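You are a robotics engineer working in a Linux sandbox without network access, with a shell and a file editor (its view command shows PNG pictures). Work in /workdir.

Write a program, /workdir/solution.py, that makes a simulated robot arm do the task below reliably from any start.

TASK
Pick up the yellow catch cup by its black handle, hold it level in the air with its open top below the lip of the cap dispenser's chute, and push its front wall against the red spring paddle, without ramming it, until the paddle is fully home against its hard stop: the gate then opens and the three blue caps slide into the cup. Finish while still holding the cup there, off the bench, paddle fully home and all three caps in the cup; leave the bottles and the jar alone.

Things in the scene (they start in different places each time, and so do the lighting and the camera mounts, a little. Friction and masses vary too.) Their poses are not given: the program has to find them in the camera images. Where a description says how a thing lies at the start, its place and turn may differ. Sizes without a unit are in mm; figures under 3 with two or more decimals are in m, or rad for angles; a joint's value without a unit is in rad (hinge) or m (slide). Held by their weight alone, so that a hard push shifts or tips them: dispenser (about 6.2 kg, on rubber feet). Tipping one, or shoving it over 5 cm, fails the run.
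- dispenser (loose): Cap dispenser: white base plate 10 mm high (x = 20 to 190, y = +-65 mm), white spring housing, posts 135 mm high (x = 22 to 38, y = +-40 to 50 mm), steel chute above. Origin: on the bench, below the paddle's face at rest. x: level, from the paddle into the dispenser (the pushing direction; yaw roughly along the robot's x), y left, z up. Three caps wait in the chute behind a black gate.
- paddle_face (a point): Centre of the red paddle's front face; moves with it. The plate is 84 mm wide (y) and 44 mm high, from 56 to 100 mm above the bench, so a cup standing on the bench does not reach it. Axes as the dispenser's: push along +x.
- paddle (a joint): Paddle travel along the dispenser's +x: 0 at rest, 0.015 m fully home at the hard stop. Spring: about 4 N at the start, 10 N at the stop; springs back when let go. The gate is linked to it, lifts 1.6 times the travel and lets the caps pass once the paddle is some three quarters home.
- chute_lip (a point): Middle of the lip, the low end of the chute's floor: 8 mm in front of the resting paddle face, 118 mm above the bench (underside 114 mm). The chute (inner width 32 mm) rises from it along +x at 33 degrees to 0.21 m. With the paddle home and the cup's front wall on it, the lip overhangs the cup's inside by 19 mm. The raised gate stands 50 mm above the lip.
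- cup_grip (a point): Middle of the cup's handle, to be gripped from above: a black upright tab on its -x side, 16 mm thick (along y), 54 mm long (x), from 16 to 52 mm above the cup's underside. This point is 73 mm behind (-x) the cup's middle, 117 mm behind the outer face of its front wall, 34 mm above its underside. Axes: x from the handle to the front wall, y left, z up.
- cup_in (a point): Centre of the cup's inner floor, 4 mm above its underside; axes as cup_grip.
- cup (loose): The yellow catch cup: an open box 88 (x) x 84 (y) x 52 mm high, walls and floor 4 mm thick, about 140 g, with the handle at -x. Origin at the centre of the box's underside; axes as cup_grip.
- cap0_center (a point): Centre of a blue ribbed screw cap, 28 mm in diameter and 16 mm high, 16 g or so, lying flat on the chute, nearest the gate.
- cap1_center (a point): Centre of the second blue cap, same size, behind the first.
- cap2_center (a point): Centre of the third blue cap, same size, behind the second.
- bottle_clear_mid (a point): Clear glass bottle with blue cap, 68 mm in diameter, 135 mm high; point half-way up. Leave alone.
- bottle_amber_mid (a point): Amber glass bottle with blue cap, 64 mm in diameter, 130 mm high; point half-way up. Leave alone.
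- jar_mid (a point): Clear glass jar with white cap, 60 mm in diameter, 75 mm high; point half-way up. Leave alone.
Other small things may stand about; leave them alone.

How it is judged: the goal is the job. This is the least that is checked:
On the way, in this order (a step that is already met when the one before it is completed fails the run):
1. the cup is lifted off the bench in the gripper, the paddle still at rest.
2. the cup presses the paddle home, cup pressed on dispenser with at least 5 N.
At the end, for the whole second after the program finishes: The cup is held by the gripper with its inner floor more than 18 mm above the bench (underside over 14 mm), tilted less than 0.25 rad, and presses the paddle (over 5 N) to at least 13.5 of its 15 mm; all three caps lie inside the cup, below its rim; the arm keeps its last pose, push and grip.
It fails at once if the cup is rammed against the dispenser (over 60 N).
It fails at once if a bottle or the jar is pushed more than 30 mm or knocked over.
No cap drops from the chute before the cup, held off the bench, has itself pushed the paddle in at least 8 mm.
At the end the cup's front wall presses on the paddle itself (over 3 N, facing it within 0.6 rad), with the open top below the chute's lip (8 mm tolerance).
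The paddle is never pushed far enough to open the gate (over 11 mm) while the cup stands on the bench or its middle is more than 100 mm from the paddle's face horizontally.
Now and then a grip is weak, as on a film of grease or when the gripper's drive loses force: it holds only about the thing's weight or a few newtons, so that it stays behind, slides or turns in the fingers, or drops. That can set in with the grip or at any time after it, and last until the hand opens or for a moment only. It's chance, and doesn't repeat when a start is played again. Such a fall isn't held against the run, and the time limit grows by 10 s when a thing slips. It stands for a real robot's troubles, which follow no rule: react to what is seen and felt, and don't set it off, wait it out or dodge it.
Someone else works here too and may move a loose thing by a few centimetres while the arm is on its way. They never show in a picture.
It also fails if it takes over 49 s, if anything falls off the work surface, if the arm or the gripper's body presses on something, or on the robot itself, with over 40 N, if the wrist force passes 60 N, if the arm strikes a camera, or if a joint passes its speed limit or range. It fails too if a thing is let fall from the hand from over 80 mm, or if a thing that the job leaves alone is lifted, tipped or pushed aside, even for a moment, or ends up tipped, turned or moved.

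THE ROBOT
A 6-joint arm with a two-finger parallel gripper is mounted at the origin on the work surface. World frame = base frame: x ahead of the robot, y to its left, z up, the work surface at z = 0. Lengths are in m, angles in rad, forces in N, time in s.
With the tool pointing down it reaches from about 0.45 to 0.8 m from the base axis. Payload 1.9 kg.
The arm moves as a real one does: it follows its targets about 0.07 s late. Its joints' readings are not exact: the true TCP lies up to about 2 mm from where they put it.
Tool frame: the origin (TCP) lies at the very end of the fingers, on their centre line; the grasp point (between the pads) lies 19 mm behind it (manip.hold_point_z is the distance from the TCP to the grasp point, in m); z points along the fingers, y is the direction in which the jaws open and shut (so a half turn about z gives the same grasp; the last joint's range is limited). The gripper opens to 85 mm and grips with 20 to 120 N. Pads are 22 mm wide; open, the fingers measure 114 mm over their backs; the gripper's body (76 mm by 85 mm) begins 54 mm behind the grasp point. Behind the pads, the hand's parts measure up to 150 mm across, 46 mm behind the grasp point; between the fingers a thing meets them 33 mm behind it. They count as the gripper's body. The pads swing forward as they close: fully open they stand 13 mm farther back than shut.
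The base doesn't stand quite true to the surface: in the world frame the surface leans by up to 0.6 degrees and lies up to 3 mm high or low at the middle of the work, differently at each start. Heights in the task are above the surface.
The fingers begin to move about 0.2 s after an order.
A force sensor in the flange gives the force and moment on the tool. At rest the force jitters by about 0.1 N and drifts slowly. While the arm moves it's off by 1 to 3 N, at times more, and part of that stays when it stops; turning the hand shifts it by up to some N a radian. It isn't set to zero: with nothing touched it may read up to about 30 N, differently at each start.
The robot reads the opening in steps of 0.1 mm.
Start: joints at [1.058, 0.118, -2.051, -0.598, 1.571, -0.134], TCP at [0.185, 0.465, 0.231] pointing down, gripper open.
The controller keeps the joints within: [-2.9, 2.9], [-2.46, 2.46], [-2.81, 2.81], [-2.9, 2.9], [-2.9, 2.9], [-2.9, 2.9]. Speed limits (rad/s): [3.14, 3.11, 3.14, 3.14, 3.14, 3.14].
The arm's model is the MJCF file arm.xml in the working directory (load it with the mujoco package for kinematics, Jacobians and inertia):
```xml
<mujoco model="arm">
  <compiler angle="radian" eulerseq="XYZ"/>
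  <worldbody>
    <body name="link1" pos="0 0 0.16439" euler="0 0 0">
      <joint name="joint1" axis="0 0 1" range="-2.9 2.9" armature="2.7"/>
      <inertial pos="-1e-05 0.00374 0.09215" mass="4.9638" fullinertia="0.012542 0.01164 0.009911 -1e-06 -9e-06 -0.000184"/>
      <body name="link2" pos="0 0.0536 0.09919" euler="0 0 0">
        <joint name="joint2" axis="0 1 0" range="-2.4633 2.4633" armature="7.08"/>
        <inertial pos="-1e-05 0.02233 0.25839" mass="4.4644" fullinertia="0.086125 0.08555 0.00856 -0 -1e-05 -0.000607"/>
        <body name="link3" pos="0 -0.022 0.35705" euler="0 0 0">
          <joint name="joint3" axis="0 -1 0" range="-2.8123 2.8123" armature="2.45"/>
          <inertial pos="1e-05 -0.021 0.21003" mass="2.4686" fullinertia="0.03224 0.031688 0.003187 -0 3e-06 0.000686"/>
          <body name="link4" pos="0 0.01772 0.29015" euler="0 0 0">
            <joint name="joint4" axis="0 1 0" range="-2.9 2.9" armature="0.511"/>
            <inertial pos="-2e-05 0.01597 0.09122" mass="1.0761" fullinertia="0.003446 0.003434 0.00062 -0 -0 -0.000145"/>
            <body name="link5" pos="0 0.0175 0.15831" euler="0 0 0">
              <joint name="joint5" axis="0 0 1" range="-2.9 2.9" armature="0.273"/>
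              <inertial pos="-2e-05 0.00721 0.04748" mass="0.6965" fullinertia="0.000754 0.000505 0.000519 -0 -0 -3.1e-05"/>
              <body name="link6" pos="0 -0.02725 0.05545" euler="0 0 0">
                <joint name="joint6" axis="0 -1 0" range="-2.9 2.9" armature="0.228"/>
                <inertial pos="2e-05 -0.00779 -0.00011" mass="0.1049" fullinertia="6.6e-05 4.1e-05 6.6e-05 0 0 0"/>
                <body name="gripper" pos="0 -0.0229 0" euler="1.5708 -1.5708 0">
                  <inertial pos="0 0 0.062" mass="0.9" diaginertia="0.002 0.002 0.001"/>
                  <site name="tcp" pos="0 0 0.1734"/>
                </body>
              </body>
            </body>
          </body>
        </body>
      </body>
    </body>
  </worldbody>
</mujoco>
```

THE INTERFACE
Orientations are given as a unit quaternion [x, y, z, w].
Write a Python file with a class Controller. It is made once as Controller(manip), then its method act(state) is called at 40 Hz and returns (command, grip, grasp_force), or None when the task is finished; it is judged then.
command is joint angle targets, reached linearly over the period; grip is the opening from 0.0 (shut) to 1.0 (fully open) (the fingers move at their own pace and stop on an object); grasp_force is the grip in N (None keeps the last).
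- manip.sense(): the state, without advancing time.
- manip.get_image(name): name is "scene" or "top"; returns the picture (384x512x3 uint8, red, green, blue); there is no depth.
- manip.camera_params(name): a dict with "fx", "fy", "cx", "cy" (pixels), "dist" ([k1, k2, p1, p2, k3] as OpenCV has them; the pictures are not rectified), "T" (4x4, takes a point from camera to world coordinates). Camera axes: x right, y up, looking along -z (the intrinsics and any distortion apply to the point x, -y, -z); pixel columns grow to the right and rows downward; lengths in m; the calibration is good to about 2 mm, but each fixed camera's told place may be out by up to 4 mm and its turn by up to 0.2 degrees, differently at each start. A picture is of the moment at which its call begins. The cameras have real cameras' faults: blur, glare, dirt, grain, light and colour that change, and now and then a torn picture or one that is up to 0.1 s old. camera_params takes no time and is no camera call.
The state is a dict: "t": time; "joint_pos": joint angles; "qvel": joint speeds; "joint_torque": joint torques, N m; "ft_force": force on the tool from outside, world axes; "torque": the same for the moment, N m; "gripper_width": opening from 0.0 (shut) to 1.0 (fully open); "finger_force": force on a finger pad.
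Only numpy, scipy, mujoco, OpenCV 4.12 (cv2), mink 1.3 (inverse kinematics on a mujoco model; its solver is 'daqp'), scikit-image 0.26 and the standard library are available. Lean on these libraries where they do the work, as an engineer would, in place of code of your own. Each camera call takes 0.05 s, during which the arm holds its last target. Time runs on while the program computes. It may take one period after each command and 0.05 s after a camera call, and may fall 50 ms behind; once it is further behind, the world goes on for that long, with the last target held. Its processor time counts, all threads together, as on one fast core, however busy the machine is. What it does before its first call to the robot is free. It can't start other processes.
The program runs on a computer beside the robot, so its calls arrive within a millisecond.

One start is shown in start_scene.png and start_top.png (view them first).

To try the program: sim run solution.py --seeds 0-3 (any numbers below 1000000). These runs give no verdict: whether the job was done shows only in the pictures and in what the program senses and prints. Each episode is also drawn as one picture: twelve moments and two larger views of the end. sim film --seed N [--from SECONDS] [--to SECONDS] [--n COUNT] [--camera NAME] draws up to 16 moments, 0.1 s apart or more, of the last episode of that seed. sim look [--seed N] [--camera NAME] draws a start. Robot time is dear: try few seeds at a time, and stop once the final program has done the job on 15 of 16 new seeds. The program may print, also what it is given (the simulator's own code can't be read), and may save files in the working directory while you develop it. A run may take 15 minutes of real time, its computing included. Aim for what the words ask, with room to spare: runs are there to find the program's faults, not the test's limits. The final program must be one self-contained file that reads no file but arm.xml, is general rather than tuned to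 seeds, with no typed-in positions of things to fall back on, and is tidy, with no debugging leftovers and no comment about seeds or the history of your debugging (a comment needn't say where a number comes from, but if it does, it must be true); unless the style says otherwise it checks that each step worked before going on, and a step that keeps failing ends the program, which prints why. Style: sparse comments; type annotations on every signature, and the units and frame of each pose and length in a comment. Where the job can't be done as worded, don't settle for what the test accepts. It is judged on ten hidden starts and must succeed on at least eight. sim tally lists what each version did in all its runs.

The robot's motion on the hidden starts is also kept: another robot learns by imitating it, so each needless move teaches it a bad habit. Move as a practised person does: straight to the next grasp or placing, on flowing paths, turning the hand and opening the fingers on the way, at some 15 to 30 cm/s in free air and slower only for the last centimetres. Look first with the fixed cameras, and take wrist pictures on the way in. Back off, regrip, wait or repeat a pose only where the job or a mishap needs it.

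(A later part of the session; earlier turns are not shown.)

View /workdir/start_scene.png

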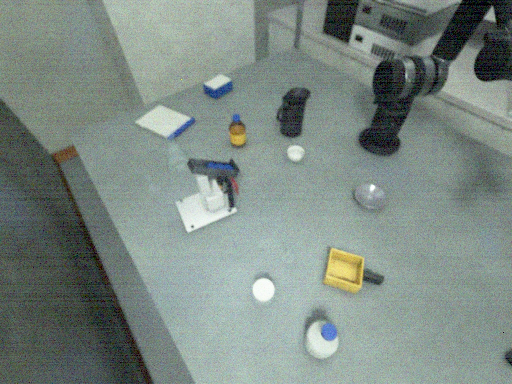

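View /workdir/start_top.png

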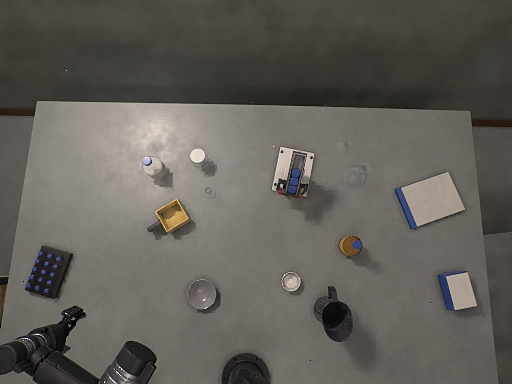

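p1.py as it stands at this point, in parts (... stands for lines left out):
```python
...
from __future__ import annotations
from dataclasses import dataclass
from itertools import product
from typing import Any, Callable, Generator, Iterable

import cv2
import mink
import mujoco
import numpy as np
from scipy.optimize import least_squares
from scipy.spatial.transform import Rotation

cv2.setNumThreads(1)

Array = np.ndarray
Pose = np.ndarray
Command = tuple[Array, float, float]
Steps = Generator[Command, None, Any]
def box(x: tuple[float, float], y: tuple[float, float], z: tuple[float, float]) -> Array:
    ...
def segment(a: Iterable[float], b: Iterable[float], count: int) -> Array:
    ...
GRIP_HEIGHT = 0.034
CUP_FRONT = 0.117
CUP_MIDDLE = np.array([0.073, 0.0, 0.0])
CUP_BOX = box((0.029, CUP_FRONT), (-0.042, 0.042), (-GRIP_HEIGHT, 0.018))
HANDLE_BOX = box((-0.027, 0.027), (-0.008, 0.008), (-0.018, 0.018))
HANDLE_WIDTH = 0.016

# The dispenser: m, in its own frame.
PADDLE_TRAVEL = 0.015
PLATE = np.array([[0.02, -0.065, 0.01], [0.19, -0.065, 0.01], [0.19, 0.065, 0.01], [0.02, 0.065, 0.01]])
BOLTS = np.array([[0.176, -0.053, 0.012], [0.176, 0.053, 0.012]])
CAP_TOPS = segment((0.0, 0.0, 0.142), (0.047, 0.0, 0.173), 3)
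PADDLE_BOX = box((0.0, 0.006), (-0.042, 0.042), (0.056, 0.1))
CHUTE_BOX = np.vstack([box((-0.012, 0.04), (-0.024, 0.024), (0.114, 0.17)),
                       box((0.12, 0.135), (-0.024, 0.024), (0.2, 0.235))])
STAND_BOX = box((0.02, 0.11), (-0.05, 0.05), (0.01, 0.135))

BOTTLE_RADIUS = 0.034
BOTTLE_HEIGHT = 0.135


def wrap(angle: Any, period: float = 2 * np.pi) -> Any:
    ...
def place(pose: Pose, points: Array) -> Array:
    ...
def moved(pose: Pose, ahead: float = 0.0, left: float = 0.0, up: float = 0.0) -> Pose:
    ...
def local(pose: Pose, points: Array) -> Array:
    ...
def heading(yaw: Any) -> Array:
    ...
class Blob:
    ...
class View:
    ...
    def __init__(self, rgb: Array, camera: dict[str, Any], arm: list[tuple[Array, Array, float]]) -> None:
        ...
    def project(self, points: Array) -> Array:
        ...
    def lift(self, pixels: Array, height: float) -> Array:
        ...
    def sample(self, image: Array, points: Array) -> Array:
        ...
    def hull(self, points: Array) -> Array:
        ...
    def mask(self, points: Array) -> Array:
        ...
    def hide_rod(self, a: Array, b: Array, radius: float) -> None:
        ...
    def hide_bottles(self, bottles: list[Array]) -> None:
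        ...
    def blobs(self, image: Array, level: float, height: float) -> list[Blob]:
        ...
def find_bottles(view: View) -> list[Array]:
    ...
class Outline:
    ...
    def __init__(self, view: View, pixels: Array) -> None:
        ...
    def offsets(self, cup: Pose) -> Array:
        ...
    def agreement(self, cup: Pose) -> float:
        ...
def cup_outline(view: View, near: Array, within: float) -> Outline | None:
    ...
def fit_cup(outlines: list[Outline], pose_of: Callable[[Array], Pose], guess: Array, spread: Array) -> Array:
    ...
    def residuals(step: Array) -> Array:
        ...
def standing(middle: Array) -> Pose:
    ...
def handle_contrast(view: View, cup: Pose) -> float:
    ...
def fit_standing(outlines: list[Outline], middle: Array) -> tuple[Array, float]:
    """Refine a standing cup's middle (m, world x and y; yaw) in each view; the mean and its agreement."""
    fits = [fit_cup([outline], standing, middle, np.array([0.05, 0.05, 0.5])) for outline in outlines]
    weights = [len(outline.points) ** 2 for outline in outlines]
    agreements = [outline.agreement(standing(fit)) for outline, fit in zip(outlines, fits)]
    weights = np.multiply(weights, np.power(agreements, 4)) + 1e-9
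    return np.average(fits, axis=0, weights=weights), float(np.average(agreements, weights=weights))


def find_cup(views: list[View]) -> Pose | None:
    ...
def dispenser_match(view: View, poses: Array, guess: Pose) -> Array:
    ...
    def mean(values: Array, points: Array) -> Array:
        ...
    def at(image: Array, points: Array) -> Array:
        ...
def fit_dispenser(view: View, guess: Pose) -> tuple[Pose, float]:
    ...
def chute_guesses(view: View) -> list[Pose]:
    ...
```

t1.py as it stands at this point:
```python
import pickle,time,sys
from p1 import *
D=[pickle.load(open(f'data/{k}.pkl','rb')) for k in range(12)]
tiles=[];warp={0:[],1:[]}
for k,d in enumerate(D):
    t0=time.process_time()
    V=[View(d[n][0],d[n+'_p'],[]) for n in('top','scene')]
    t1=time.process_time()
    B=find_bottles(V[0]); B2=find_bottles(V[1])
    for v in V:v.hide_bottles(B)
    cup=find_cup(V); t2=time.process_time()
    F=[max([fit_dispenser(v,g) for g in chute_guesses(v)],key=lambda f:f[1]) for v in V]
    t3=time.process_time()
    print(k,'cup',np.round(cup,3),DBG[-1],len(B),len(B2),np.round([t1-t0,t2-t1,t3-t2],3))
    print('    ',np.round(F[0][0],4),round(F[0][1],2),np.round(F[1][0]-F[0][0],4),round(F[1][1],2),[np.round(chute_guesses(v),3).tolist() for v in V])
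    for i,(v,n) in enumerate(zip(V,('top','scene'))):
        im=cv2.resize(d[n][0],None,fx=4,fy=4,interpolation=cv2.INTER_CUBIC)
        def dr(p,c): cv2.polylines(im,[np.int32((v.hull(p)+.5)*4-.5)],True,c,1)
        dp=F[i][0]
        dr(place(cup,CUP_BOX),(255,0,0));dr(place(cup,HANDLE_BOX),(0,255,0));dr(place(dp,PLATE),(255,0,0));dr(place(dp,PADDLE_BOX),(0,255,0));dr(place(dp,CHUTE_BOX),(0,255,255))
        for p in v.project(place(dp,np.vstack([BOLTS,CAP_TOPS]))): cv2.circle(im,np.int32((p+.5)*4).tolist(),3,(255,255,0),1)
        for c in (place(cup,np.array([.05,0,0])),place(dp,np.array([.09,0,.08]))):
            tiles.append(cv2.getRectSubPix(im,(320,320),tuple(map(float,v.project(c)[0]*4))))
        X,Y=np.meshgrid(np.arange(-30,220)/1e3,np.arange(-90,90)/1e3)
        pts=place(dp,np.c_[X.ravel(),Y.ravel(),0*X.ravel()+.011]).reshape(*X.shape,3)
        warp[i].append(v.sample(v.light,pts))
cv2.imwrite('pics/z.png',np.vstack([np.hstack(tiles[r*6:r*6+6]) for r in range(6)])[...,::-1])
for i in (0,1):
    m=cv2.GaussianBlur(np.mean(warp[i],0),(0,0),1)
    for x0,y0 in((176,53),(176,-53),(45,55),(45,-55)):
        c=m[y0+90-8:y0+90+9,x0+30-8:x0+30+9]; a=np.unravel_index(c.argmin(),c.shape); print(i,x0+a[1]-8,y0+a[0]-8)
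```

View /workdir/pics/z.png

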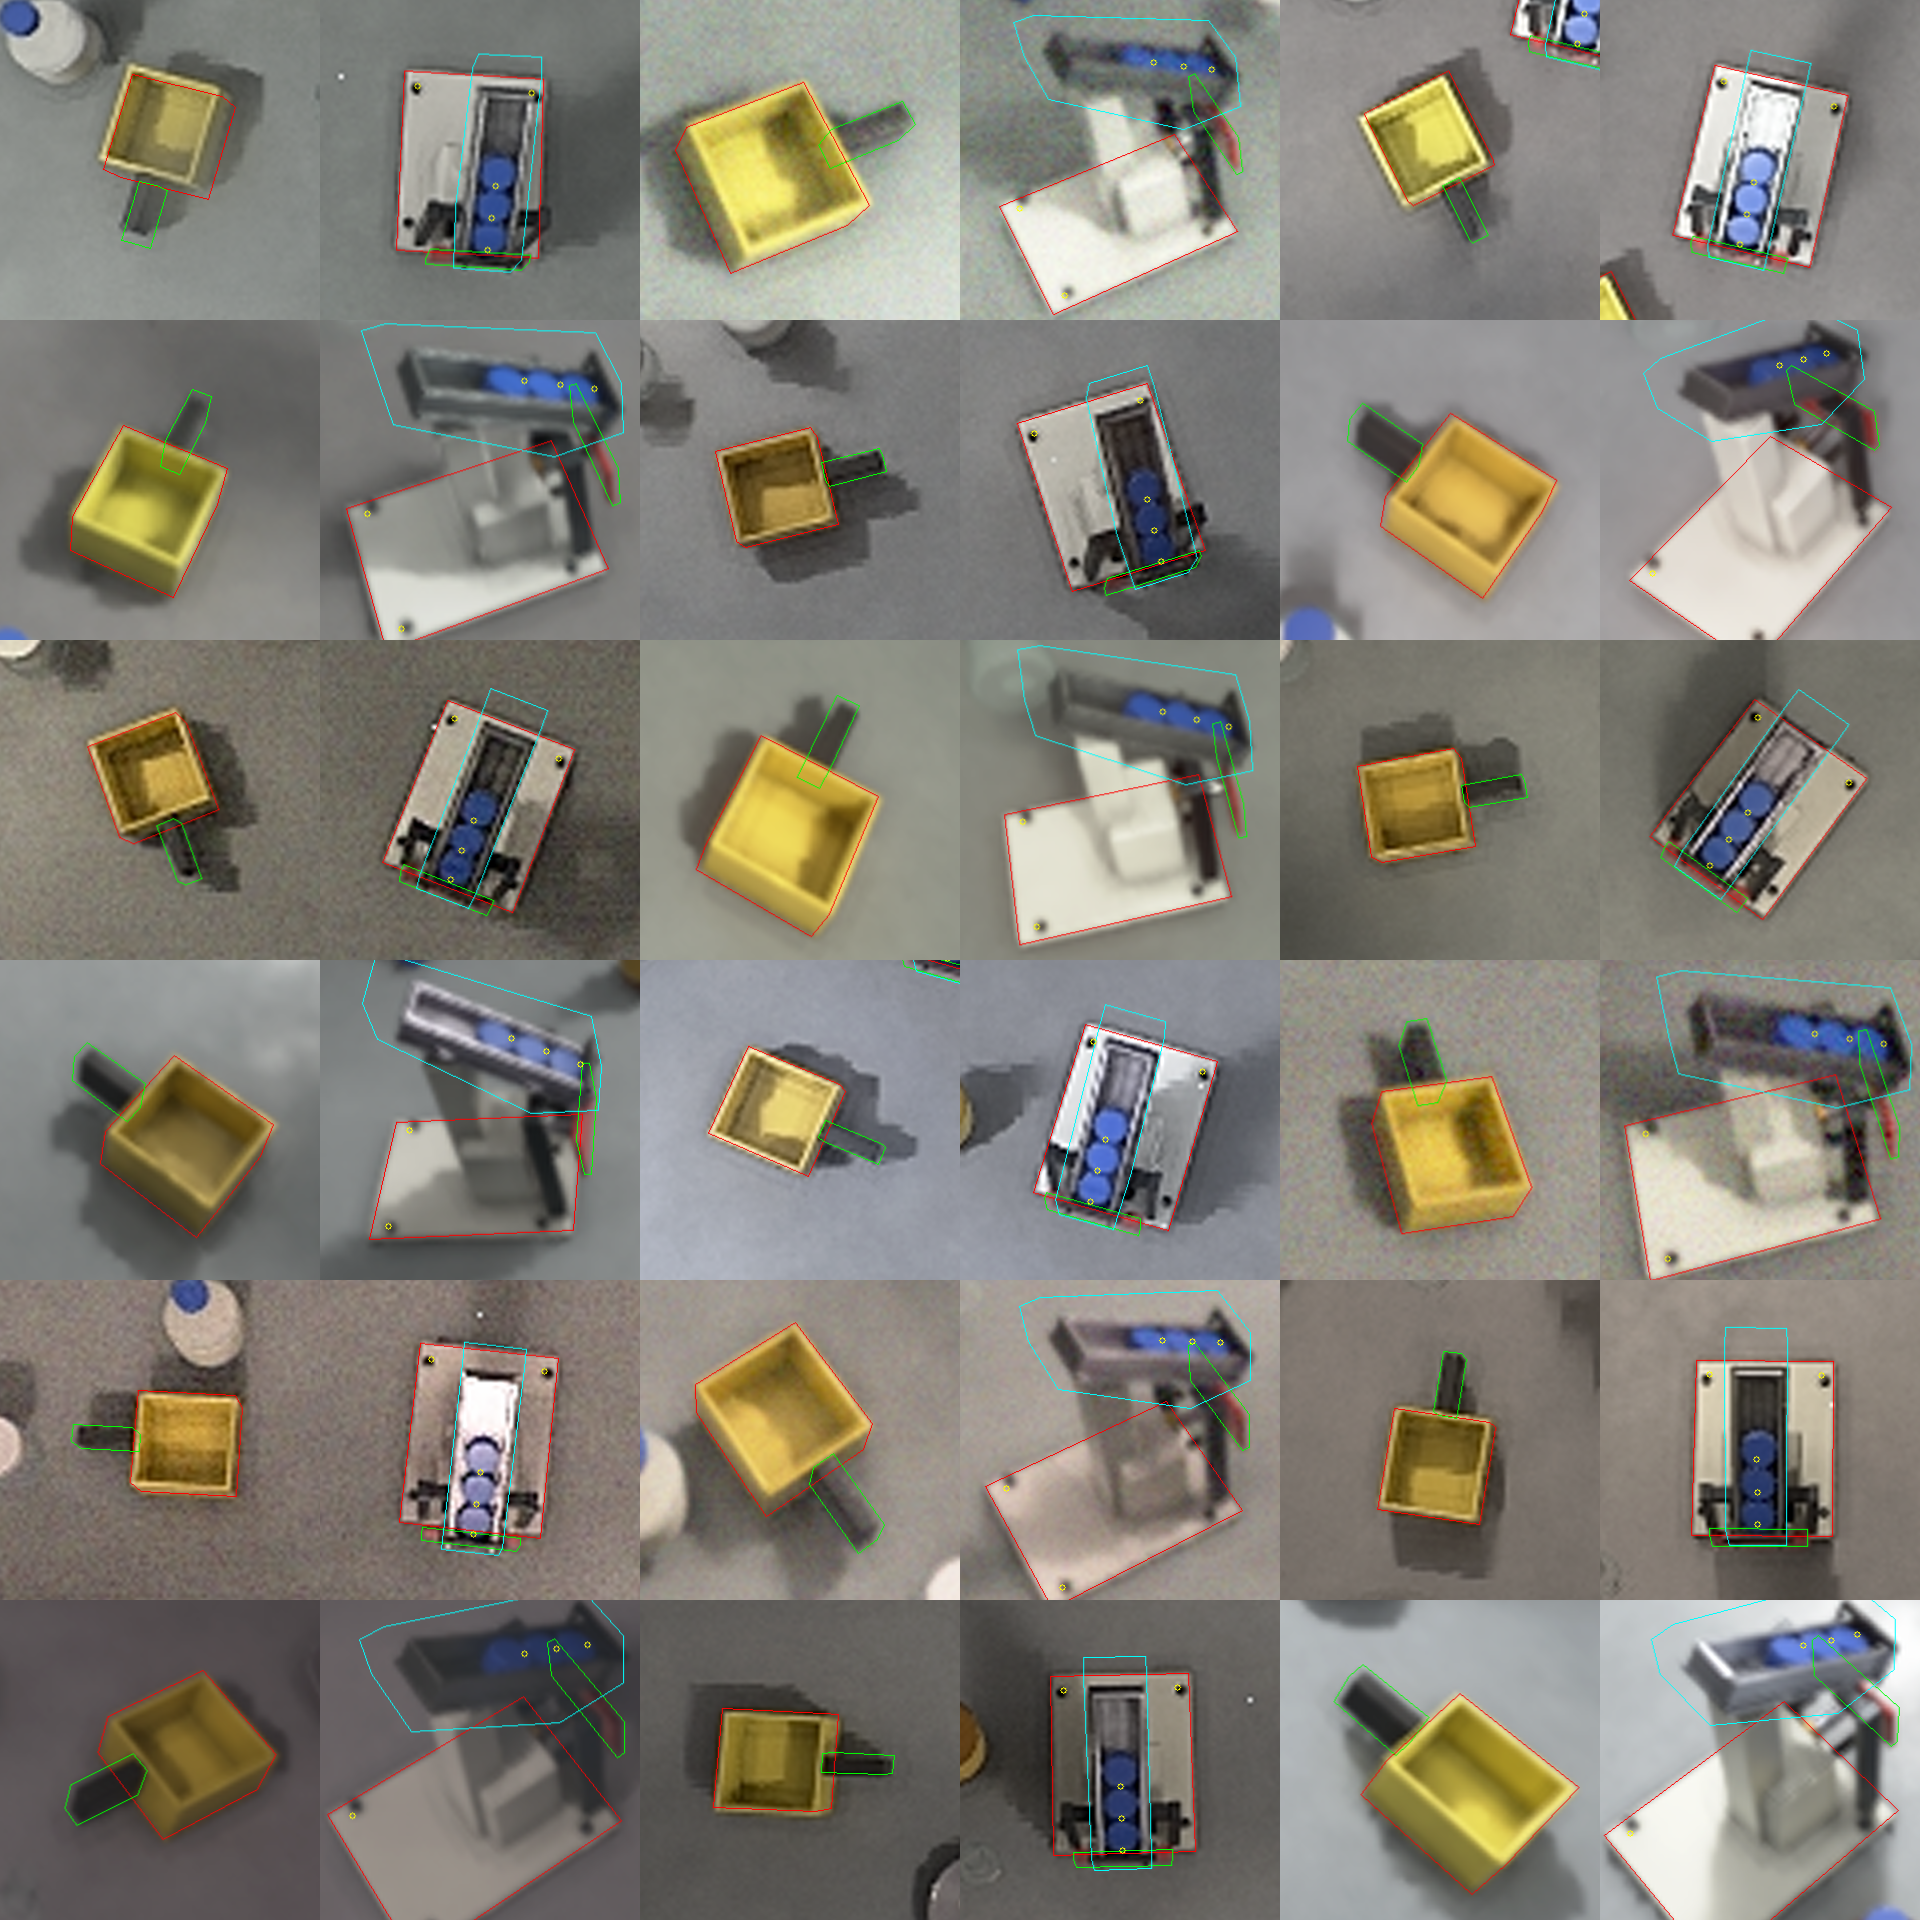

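```bash
cd /workdir; python - <<'E'
s=open('p1.py').read()
s=s.replace("BOLTS = np.array([[0.176, -0.053, 0.012], [0.176, 0.053, 0.012]])","BOLTS = np.array([[0.175, -0.055, 0.011], [0.175, 0.055, 0.011]])")
s=s.replace("segment((0.0, 0.0, 0.142), (0.047, 0.0, 0.173), 3)","segment((0.01, 0.0, 0.148), (0.057, 0.0, 0.179), 3)")
s=s.replace("""box((-0.012, 0.04), (-0.024, 0.024), (0.114, 0.17)),
                       box((0.12, 0.135), (-0.024, 0.024), (0.2, 0.235))""","""box((-0.01, 0.03), (-0.022, 0.022), (0.114, 0.165)),
                       box((0.11, 0.125), (-0.022, 0.022), (0.195, 0.222))""")
s=s.replace("weights = [len(outline.points) ** 2 for","weights = [min(len(outline.points), 90) ** 4 for")
open('p1.py','w').write(s)
E
sed -i 's/,\[np.round(chute_guesses(v),3).tolist() for v in V\])/,[np.round(min([g-f[0] for g in chute_guesses(v)],key=np.linalg.norm)[[0,1,3]],3) for v,f in zip(V,F)])/' t1.py; python t1.py
cat > t2.py <<'E'
import pickle
from p1 import *
d=pickle.load(open('data/0.pkl','rb'))
for i in range(5):
    V=[View(d[n][i],d[n+'_p'],[]) for n in('top','scene')]
    print(find_cup(V),DBG[-1], fit_dispenser(V[0],chute_guesses(V[0])[0]))
m=mujoco.MjModel.from_xml_path('arm.xml');dd=mujoco.MjData(m)
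for dq in (0,.1):
    dd.qpos[:]=d['st']['joint_pos'];dd.qpos[5]+=dq;mujoco.mj_kinematics(m,dd);print(dd.site_xpos,dd.site_xmat.reshape(3,3).round(3),dd.xpos.round(3))
E
python t2.py
```

```text
0 cup [ 0.53   0.315  0.034 -0.245  0.   ] (array([ 0.79,  0.04,  0.05, -0.03]), 0.93, [array([0.0095, 0.0046, 0.0329]), array([-0.0068, -0.0033, -0.0234])]) 2 2 [0.016 0.078 0.062]
     [ 0.6014 -0.2087  0.     -0.074   0.    ] 1.49 [-0.0075 -0.0016  0.     -0.006   0.    ] 1.04 [array([ 0.   ,  0.   , -0.016]), array([-0.001, -0.003, -0.04 ])]
1 cup [0.493 0.04  0.034 0.453 0.   ] (array([ 0.48,  0.11,  0.02, -0.03]), 1.0, [array([-0.0004,  0.0036,  0.0041]), array([ 0.0003, -0.0028, -0.0032])]) 2 2 [0.018 0.055 0.053]
     [ 0.6221 -0.061   0.     -0.246   0.    ] 1.54 [ 0.0056 -0.0008  0.     -0.018   0.    ] 1.15 [array([ 0.   ,  0.   , -0.024]), array([ 0.003, -0.002, -0.006])]
2 cup [0.597 0.088 0.034 1.846 0.   ] (array([ 0.12,  0.97, -0.04,  0.01]), 1.0, [array([ 0.0002, -0.0011, -0.0036]), array([-0.0002,  0.0011,  0.0036])]) 2 1 [0.005 0.061 0.073]
     [ 0.6468 -0.1504  0.      0.318   0.    ] 1.41 [0.0007 0.0041 0.     0.016  0.    ] 1.07 [array([-0.002,  0.   , -0.018]), array([ 0.004,  0.   , -0.034])]
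3 cup [0.522 0.229 0.034 0.402 0.   ] (array([ 0.66,  0.24, -0.02, -0.  ]), 0.99, [array([ 0.004 , -0.0004,  0.0033]), array([-0.0037,  0.0004, -0.003 ])]) 2 1 [0.005 0.059 0.05 ]
     [ 0.6238 -0.1018  0.     -0.364   0.    ] 1.67 [-0.0055  0.0087  0.     -0.012   0.    ] 1.14 [array([-0.001,  0.   , -0.026]), array([ 0.002, -0.003, -0.014])]
4 cup [0.571 0.096 0.034 1.762 0.   ] (array([-0.02,  1.04,  0.16, -0.02]), 1.0, [array([ 0.0024,  0.0016, -0.0074]), array([-0.0024, -0.0016,  0.0075])]) 2 1 [0.005 0.063 0.052]
     [ 0.6411 -0.1734  0.     -0.64    0.    ] 1.55 [ 0.0033 -0.0009  0.      0.006   0.    ] 0.88 [array([ 0.003, -0.   , -0.02 ]), array([ 0.001, -0.001, -0.026])]
5 cup [0.5   0.093 0.034 1.165 0.   ] (array([ 0.79,  0.15, -0.  ,  0.  ]), 0.96, [array([0.0012, 0.0013, 0.008 ]), array([-0.0016, -0.0018, -0.0105])]) 2 3 [0.005 0.053 0.067]
     [ 0.6431  0.0042  0.     -0.304   0.    ] 1.52 [0.0027 0.0002 0.     0.01   0.    ] 1.19 [array([ 0.   , -0.002,  0.004]), array([ 0.002, -0.002, -0.006])]
6 cup [0.673 0.234 0.034 4.675 0.   ] (array([-0.02, -0.01,  0.09,  0.71]), 0.93, [array([0.0005, 0.0013, 0.0153]), array([-0.0019, -0.005 , -0.0561])]) 2 1 [0.006 0.059 0.1  ]
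     [ 0.5719 -0.086   0.     -0.098   0.    ] 1.4 [0.0039 0.0014 0.     0.004  0.    ] 1.0 [array([-0.   ,  0.   ,  0.008]), array([ 0.   , -0.001, -0.026])]
7 cup [0.512 0.114 0.034 3.021 0.   ] (array([-0.06, -0.02,  1.26,  0.  ]), 0.9, [array([ 0.0011, -0.0001, -0.005 ]), array([-0.0012,  0.0002,  0.0055])]) 2 1 [0.005 0.06  0.063]
     [ 0.6419 -0.0026  0.      0.002   0.    ] 1.39 [-0.0026  0.0003  0.      0.004   0.    ] 0.99 [array([-0.002, -0.002, -0.002]), array([ 0.004, -0.003, -0.006])]
8 cup [0.393 0.273 0.034 1.552 0.   ] (array([-0.01,  1.53,  0.17,  0.04]), 0.97, [array([-0.0005,  0.0006,  0.0017]), array([ 0.0005, -0.0006, -0.0042])]) 2 2 [0.005 0.053 0.047]
     [0.621 0.011 0.    0.06  0.   ] 1.63 [ 0.0024  0.0031  0.     -0.01    0.    ] 1.08 [array([ 0.001,  0.001, -0.03 ]), array([ 0.005, -0.001, -0.02 ])]
9 cup [0.436 0.202 0.034 5.407 0.   ] (array([-0.02,  0.3 ,  0.02,  0.78]), 0.89, [array([0.0042, 0.0004, 0.0145]), array([-0.0041, -0.0004, -0.0141])]) 2 2 [0.005 0.063 0.057]
     [ 0.5903 -0.1402  0.      0.204   0.    ] 1.41 [-0.0063  0.004   0.      0.002   0.    ] 1.16 [array([0.001, 0.001, 0.006]), array([ 0.005, -0.002, -0.026])]
10 cup [0.415 0.29  0.034 5.073 0.   ] (array([-0.28, -0.03,  0.16,  0.96]), 0.96, [array([-0.0011,  0.0009, -0.033 ]), array([ 0.0005, -0.0004,  0.0125])]) 2 2 [0.006 0.057 0.049]
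     [ 0.5016 -0.1735  0.     -0.6     0.    ] 1.22 [ 0.0086  0.0061  0.     -0.028   0.    ] 0.72 [array([ 0.001,  0.002, -0.03 ]), array([-0.001, -0.001, -0.032])]
11 cup [0.58  0.244 0.034 1.584 0.   ] (array([-0.05,  0.92,  0.02, -0.03]), 0.9, [array([ 0.0031, -0.0012,  0.0012]), array([-0.0011,  0.0004, -0.0004])]) 2 2 [0.005 0.059 0.032]
     [ 0.6293 -0.237   0.     -0.426   0.    ] 1.41 [ 0.0059  0.0042  0.     -0.002   0.    ] 0.99 [array([ 0.002, -0.003,  0.006]), array([-0.001, -0.004,  0.008])]
0 173 56
0 173 -56
0 46 54
0 51 -48
1 172 55
1 173 -60
1 44 52
1 38 -63
[ 0.52972884  0.31505844  0.034      -0.24461382  0.        ] (array([ 0.79,  0.04,  0.05, -0.09]), 0.93, [array([0.0095, 0.0046, 0.0329]), array([-0.0068, -0.0033, -0.0234])]) (array([ 0.60143014, -0.20870632,  0.        , -0.074     ,  0.        ]), 1.4853373765945435)
[ 0.52994233  0.31572743  0.034      -0.25125684  0.        ] (array([ 0.79,  0.07,  0.09, -0.08]), 0.92, [array([0.0094, 0.0047, 0.0393]), array([-0.0068, -0.0034, -0.0283])]) (array([ 0.60170872, -0.20849186,  0.        , -0.076     ,  0.        ]), 1.4871270656585693)
[ 0.53019619  0.31536616  0.034      -0.24170774  0.        ] (array([ 0.79,  0.04,  0.12, -0.08]), 0.9, [array([0.0091, 0.0043, 0.0328]), array([-0.0077, -0.0036, -0.0277])]) (array([ 0.60155656, -0.20800329,  0.        , -0.078     ,  0.        ]), 1.488906979560852)
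[ 0.53118773  0.31531428  0.034      -0.23619704  0.        ] (array([ 0.78,  0.06,  0.15, -0.07]), 0.88, [array([0.008 , 0.0038, 0.0274]), array([-0.0083, -0.004 , -0.0284])]) (array([ 0.6018533 , -0.20833775,  0.        , -0.074     ,  0.        ]), 1.4883548021316528)
[ 0.52955825  0.3155819   0.034      -0.250991    0.        ] (array([ 0.81,  0.07,  0.17, -0.07]), 0.93, [array([0.0098, 0.0047, 0.0397]), array([-0.0066, -0.0031, -0.0268])]) (array([ 0.60168877, -0.20809132,  0.        , -0.078     ,  0.        ]), 1.4901928901672363)
[[0.18475703 0.46434168 0.23078472]] [[ 0.37   0.929 -0.001]
 [ 0.929 -0.37  -0.001]
 [-0.001 -0.    -1.   ]] [[ 0.     0.     0.   ]
 [ 0.     0.     0.164]
 [-0.047  0.026  0.264]
 [-0.007  0.052  0.618]
 [ 0.095  0.27   0.455]
 [ 0.158  0.416  0.454]
 [ 0.185  0.465  0.427]
 [ 0.185  0.465  0.404]]
[[0.18475706 0.46434173 0.23078472]] [[ 0.461  0.888 -0.001]
 [ 0.888 -0.461 -0.001]
 [-0.001 -0.    -1.   ]] [[ 0.     0.     0.   ]
 [ 0.     0.     0.164]
 [-0.047  0.026  0.264]
 [-0.007  0.052  0.618]
 [ 0.095  0.27   0.455]
 [ 0.158  0.416  0.454]
 [ 0.185  0.465  0.427]
 [ 0.185  0.465  0.404]]
```

```bash
cd /workdir; cat > p2.py <<'E'
# Hand heights (m, grasp point above the bench).
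PUSH_HEIGHT = GRIP_HEIGHT + 0.05
CARRY_HEIGHTS = (GRIP_HEIGHT + 0.09, GRIP_HEIGHT + 0.165)
STANDOFF = 0.025  # m, cup's front wall to paddle, where the slow approach begins
REACH = (0.38, 0.8)  # m from the base axis
MARGIN = 0.025  # m kept clear of obstacles
# Boxes about the grasp point (m): centre x, half length, half width, underside.
HAND_BOXES = np.array([[0.0, 0.015, 0.05, -0.02], [0.0, 0.042, 0.072, 0.04]])
LOADED_BOXES = np.vstack([HAND_BOXES, [0.073, 0.044, 0.042, -GRIP_HEIGHT]])
# Upright cylinders covering the dispenser (m, its frame): x, y, radius, height.
DISPENSER_POSTS = np.array([[0.012, -0.03, 0.02, 0.135], [0.012, 0.0, 0.02, 0.17], [0.012, 0.03, 0.02, 0.135],
                            [0.04, -0.035, 0.03, 0.135], [0.04, 0.035, 0.03, 0.135],
                            [0.08, 0.0, 0.06, 0.23], [0.14, 0.0, 0.07, 0.23]])

PERIOD = 0.025
CAMERA_TIME = 0.05
TRAVEL_SPEED = 0.28  # m/s
TOUCH_SPEED = 0.035  # m/s
ACCELERATION = 0.8  # m/s^2
TURN_RADIUS = 0.15  # m of travel that a radian of hand turn counts as
WRIST_LIMIT = 2.75
STROKE = 0.085  # m, the gripper's full opening
OPENING = 0.06  # m
GRIP_FORCE = 100.0


class Arm:
    """Kinematics of the arm with its tool pointing down."""

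    def __init__(self, hold_point: float) -> None:
        self.hold_point = hold_point  # m, TCP to grasp point
        self.model = mujoco.MjModel.from_xml_path("arm.xml")
        self.data = mujoco.MjData(self.model)
        self.configuration = mink.Configuration(self.model)
        self.task = mink.FrameTask("tcp", "site", position_cost=1.0, orientation_cost=0.3)
        self.limits = [mink.ConfigurationLimit(self.model)]

    def hand(self, joints: Array) -> Pose:
        """The hand's pose; its yaw holds up to a half turn."""
        self.data.qpos[:] = joints
        mujoco.mj_kinematics(self.model, self.data)
        axes = self.data.site_xmat[0].reshape(3, 3)
        return np.r_[self.data.site_xpos[0] - self.hold_point * axes[:, 2], np.arctan2(axes[1, 0], axes[0, 0]), 0.0]

    def joints(self, hand: Pose, seed: Array) -> Array:
        """Joint angles for a hand pose, with the half turn of the tool that is nearer to the seed's."""
        yaw = self.hand(seed)[3]
        rotation = mink.SO3.from_rpy_radians(np.pi, 0.0, yaw + wrap(hand[3] - yaw, np.pi))
        self.task.set_target(mink.SE3.from_rotation_and_translation(rotation, hand[:3] - (0, 0, self.hold_point)))
        self.configuration.update(seed)
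        for _ in range(2):
            velocity = mink.solve_ik(self.configuration, [self.task], 1.0, "daqp", 1e-6, limits=self.limits)
            self.configuration.integrate_inplace(velocity, 1.0)
        return self.configuration.q

    def rods(self, joints: Array, opening: float) -> list[tuple[Array, Array, float]]:
        """The arm's rough shape: ends (m, world) and radius (m) of rods, for a finger opening in m."""
        hand = self.hand(joints)
        links = self.data.xpos.copy()
        rods = [(links[i], links[i + 1], radius) for i, radius in ((2, 0.06), (3, 0.058), (4, 0.05), (5, 0.05))]
        rods.append((links[6] + (0, 0, 0.04), hand[:3] + (0, 0, 0.085), 0.046))
        for side in (-1, 1):
            tip, pad, knuckle = place(hand, np.array([[0, side * (opening / 2 + 0.005), -0.008],
                                                      [0, side * (opening / 2 + 0.012), 0.025],
                                                      [0, side * (opening / 4 + 0.035), 0.07]]))
            rods += [(tip, pad, 0.014), (pad, knuckle, 0.024)]
        return rods


def wrist_angle(now: Pose, wrist: float, goal: Pose) -> float:
    """Last joint's angle at a goal pose, from its angle at the present pose."""
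    def base_angle(pose: Pose) -> float:
        return np.arctan2(pose[1], pose[0]) - np.arcsin(0.067 / np.hypot(pose[0], pose[1]))

    return wrist + base_angle(goal) - base_angle(now) - (goal[3] - now[3])


def turned_goals(now: Pose, wrist: float, goal: Pose, period: float) -> list[Pose]:
    """The goal with every yaw, a period apart, that the last joint can turn to."""
    nearest = now[3] + wrap(goal[3] - now[3], period)
    goals = [np.r_[goal[:3], nearest + k * period, 0.0] for k in (0, -1, 1)]
    return [g for g in goals if abs(wrist_angle(now, wrist, g)) < WRIST_LIMIT]


def curve(controls: Any, count: int = 60) -> Array:
    """Poses along the B-spline of control poses, which may be stacked along leading axes."""
    controls = np.asarray(controls)
    size = controls.shape[-2]
    degree = min(3, size - 1)
    knots = np.r_[[0.0] * degree, np.linspace(0, 1, size - degree + 1), [1.0] * degree]
    return BSpline(knots, np.eye(size), degree)(np.linspace(0, 1, count)) @ controls


def distances(path: Array) -> Array:
    return np.linalg.norm(np.diff(path[..., :4], axis=-2) * (1, 1, 1, TURN_RADIUS), axis=-1)


def intrusion(poses: Array, boxes: Array, obstacles: Array) -> Array:
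    """How far (m) each hand pose comes inside the margin about obstacles (x, y, radius, height) or out of reach."""
    dx, dy = obstacles[:, 0] - poses[..., :1], obstacles[:, 1] - poses[..., 1:2]
    c, s = np.cos(poses[..., 3:4]), np.sin(poses[..., 3:4])
    ahead, left = c * dx + s * dy, np.abs(c * dy - s * dx)
    radius = np.hypot(poses[..., 0], poses[..., 1])
    total = np.maximum(REACH[0] - radius, 0) + np.maximum(radius - REACH[1], 0)
    for centre, length, width, underside in boxes:
        beside = np.hypot(np.maximum(np.abs(ahead - centre) - length, 0), np.maximum(left - width, 0))
        gap = np.maximum(beside - obstacles[:, 2], poses[..., 2:3] + underside - obstacles[:, 3])
        total = total + np.maximum(MARGIN - gap, 0).max(axis=-1)
    return total


def cheapest(paths: Array, boxes: Array, obstacles: Array) -> int:
    """Index of the shortest path among those that best keep clear."""
    steps = distances(paths)
    depth = intrusion(paths, boxes, obstacles)[:, 1:]
    return int(np.argmin((steps * (1 + 3e4 * depth ** 2)).sum(axis=-1)))


def at_height(pose: Pose, z: float) -> Pose:
    return np.r_[pose[:2], z, pose[3:]]


def reach_path(start: Pose, goal: Pose, obstacles: Array) -> Array:
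    """Hand poses that come down on the goal from above."""
    options = []
    for height in (0.12, 0.16, 0.2, 0.25):
        top = max(height, start[2] - 0.02)
        options.append([start, at_height(start + 0.1 * (goal - start) * (start[2] > 0.1), top),
                        at_height(start + 0.7 * (goal - start), (2 * height + top) / 3),
                        at_height(goal, height), at_height(goal, goal[2] + 0.04), goal])
    paths = curve(options)
    return paths[cheapest(paths, HAND_BOXES, obstacles)]


def carry_path(start: Pose, goals: list[Pose], obstacles: Array) -> Array:
    """Hand poses that lift the cup, turn it about its back wall and bring it level into one of the goals."""
    pivot = 0.04
    options = []
    for goal in goals:
        first, last = moved(start, pivot), moved(goal, pivot)
        entry = moved(last, -0.022, up=0.004)
        span = entry - first
        across = heading(np.arctan2(span[1], span[0]) + np.pi / 2)
        short = np.linalg.norm(span[:2]) < 0.07 and abs(span[3]) < 0.4
        heights = ((PUSH_HEIGHT,) if short else ()) + CARRY_HEIGHTS
        for height, turns, bows in product(heights, ((0.3, 0.75), (0.6, 1.0), (0.1, 0.5)),
                                           product((-0.12, -0.05, 0.0, 0.05, 0.12), (-0.05, 0.0, 0.05))):
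            rise = height if short or start[2] < GRIP_HEIGHT + 0.02 or height > CARRY_HEIGHTS[0] else start[2]
            vias = [np.r_[first[:2] + share * span[:2] + bow * across, height, first[3] + turn * span[3], 0.0]
                    for share, turn, bow in zip((0.35, 0.75), turns, bows)]
            options.append([first, at_height(first, (start[2] + rise) / 2), at_height(first, rise), *vias,
                            entry, moved(last, -0.008), last])
    options = np.array(options)

    def hand_poses(controls: Array, count: int) -> Array:
        poses = curve(controls, count)
        poses[..., :2] -= pivot * heading(poses[..., 3])
        return poses

    return hand_poses(options[cheapest(hand_poses(options, 36), LOADED_BOXES, obstacles)], 120)


def timing(path: Array, limits: Any, end_speed: float) -> Array:
    """Times (s) at the poses of a path that starts at rest, under speed limits (m/s) and bounded acceleration."""
    steps = np.maximum(distances(path), 1e-7)
    directions = np.diff(path[:, :3], axis=0) / steps[:, None]
    bends = np.linalg.norm(np.diff(directions, axis=0), axis=1) / steps[1:]
    speeds = np.minimum(limits, np.r_[0.0, np.sqrt(1.5 * ACCELERATION / (bends + 1e-6)), end_speed])
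    for i in range(1, len(path)):
        speeds[i] = min(speeds[i], np.sqrt(speeds[i - 1] ** 2 + 2 * ACCELERATION * steps[i - 1]))
    for i in range(len(path) - 2, -1, -1):
        speeds[i] = min(speeds[i], np.sqrt(speeds[i + 1] ** 2 + 2 * ACCELERATION * steps[i]))
    return np.r_[0.0, np.cumsum(2 * steps / (speeds[1:] + speeds[:-1]))]
E
cat > p3.py <<'E'
import pickle,time,os
class Controller:
    def __init__(s, manip):
        s.m=manip; s.arm=Arm(manip.hold_point_z); s.g=s.run(); s.log=[]; s.ims=[]; s.phase='start'
    def act(s,st):
        s.st=st
        c=next(s.g,None)
        s.log.append((s.phase,st,s.pose.copy(),s.arm.hand(st['joint_pos'])))
        if c is None: pickle.dump((s.log,s.ims,{n:s.m.camera_params(n) for n in('top','scene')},s.cup,s.disp,s.B),open(f'logs/{s.cup[0]:.2f}_{s.cup[1]:.2f}.pkl','wb'))
        return c
    def look(s,n):
        st=s.m.sense(); im=s.m.get_image(n); s.ims.append((s.phase,n,st,im,s.pose.copy()))
        return View(im,s.m.camera_params(n),s.arm.rods(st['joint_pos'],st['gripper_width']*STROKE))
    def cmd(s,p):
        s.pose=p; s.q=s.arm.joints(p,s.q); return s.q,s.open/STROKE,GRIP_FORCE
    def follow(s,path,lim,end,every=12):
        T=timing(path,lim,end); t=0;i=0
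        while t<T[-1]:
            i+=1; look=i%every==0
            t+=PERIOD*(2 if look or (i%every==1 and i>1) else 1)
            yield s.cmd(np.array([np.interp(t,T,c) for c in path.T]))
            if look: s.look('scene' if (i//every)%2 else 'top')
    def run(s):
        s.q=s.st['joint_pos']; s.pose=s.arm.hand(s.q); s.open=STROKE
        V=[s.look(n) for n in('top','scene')]
        B=s.B=find_bottles(V[0])
        for v in V:v.hide_bottles(B)
        s.cup=cup=find_cup(V)
        s.disp=disp=max([fit_dispenser(V[0],g) for g in chute_guesses(V[0])],key=lambda f:f[1])[0]
        obs=np.vstack([np.c_[place(disp,DISPENSER_POSTS[:,:3]*(1,1,0))[:,:2],DISPENSER_POSTS[:,2:]]]+[np.r_[b,BOTTLE_RADIUS,BOTTLE_HEIGHT] for b in B])
        stand=moved(disp,-CUP_FRONT-STANDOFF,up=PUSH_HEIGHT)
        def cost(g):
            w=wrist_angle(s.pose,s.q[5],g); c=np.r_[cup[:4],0]
            return .5*abs(g[3]-s.pose[3])+min([abs(e[3]-c[3]) for e in turned_goals(c,w,stand,2*np.pi)],default=9)
        goal=min(turned_goals(s.pose,s.q[5],cup,np.pi),key=cost)
        path=reach_path(s.pose,goal,obs); s.open=OPENING; s.phase='reach'
        yield from s.follow(path,np.interp(path[:,2],[.04,.07,.12],[.07,.14,.28]),0)
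        s.open=0; s.phase='close'
        for i in range(30): yield s.cmd(s.pose)
        s.pose[3]=cup[3]+wrap(s.pose[3]-cup[3],np.pi)
        t0=time.process_time()
        path=carry_path(s.pose,turned_goals(s.pose,s.q[5],stand,2*np.pi),obs); s.phase='carry'
        print('cup',cup.round(3),'disp',disp.round(3),'plan',time.process_time()-t0,s.st['gripper_width']*STROKE,s.st['t'])
        yield from s.follow(path,TRAVEL_SPEED,TOUCH_SPEED)
        s.phase='push'; F=[]; x=0
        while x<.06:
            f=-s.st['ft_force'][:2]@heading(disp[3]); F.append(f); f-=np.mean(F[4:10]) if len(F)>10 else f
            if f>18: break
            v=TOUCH_SPEED if f<3 else .02 if f<7 else .008
            x+=v*PERIOD
            yield s.cmd(moved(s.pose,v*PERIOD))
        s.phase='hold'
        for i in range(4):
            for j in range(10): yield s.cmd(s.pose)
            s.look('top');s.look('scene')
        print('end',s.st['t'],x,f,s.st['gripper_width']*STROKE)
E
sed -i 's/from scipy.spatial.transform import Rotation//; s/from scipy.optimize import least_squares/from scipy.interpolate import BSpline\nfrom scipy.optimize import least_squares/' p1.py
mkdir -p logs; cat p1.py p2.py p3.py > dev.py; sim run dev.py --seeds 0,1,7,11
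```

```text
seed 0: ran (10.83 s, 0.08 s of it while the program computed)
  peaks (forces smoothed over 0.04 s; joint_speed as a share of its limit): {'wrist_N': 22.07, 'joint_speed': 0.27}
  printed:
    cup [ 0.529  0.315  0.034 -0.247  0.   ] disp [ 0.601 -0.209  0.    -0.074  0.   ] plan 0.007997027000000045 0.014803337236533957 3.4083
    end 9.4333 0.03979999999999996 20.117865731655627 0.014803337236533957
seed 1: ran (10.42 s, 0.07 s of it while the program computed)
  peaks (forces smoothed over 0.04 s; joint_speed as a share of its limit): {'wrist_N': 21.38, 'joint_speed': 0.5}
  printed:
    cup [0.493 0.04  0.034 0.453 0.   ] disp [ 0.622 -0.061  0.    -0.246  0.   ] plan 0.008091827999999968 0.014803337236533957 3.75
    end 9.025 0.05352499999999996 18.838698967472215 0.014696838407494145
seed 7: stopped at 3.73 s: the program stopped with an error, or used up its computing time (3.73 s, 0.07 s of it while the program computed)
  peaks (forces smoothed over 0.04 s; joint_speed as a share of its limit): {'wrist_N': 4.98, 'joint_speed': 0.23}
  printed:
    Traceback (most recent call last):
      File "/workdir/dev.py", line 511, in act
        c=next(s.g,None)
      File "/workdir/dev.py", line 546, in run
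        path=carry_path(s.pose,turned_goals(s.pose,s.q[5],stand,2*np.pi),obs); s.phase='carry'
      File "/workdir/dev.py", line 491, in carry_path
        return hand_poses(options[cheapest(hand_poses(options, 36), LOADED_BOXES, obstacles)], 120)
                                           ~~~~~~~~~~^^^^^^^^^^^^^
      File "/workdir/dev.py", line 487, in hand_poses
        poses = curve(controls, count)
      File "/workdir/dev.py", line 419, in curve
        size = controls.shape[-2]
               ~~~~~~~~~~~~~~^^^^
    IndexError: tuple index out of range
seed 11: ran (10.95 s, 0.07 s of it while the program computed)
  peaks (forces smoothed over 0.04 s; joint_speed as a share of its limit): {'wrist_N': 20.67, 'joint_speed': 0.44}
  printed:
    cup [0.415 0.29  0.034 5.073 0.   ] disp [ 0.502 -0.173  0.    -0.6    0.   ] plan 0.006445338000000023 0.01448384074941452 3.475
    end 9.55 0.049749999999999954 19.11772540794248 0.01448384074941452
seed 0 drawn, picture: /workdir/pics/film_16_0.png
seed 1 drawn, picture: /workdir/pics/film_16_1.png
seed 7 drawn, picture: /workdir/pics/film_16_7.png
seed 11 drawn, picture: /workdir/pics/film_16_11.png
4 run
```

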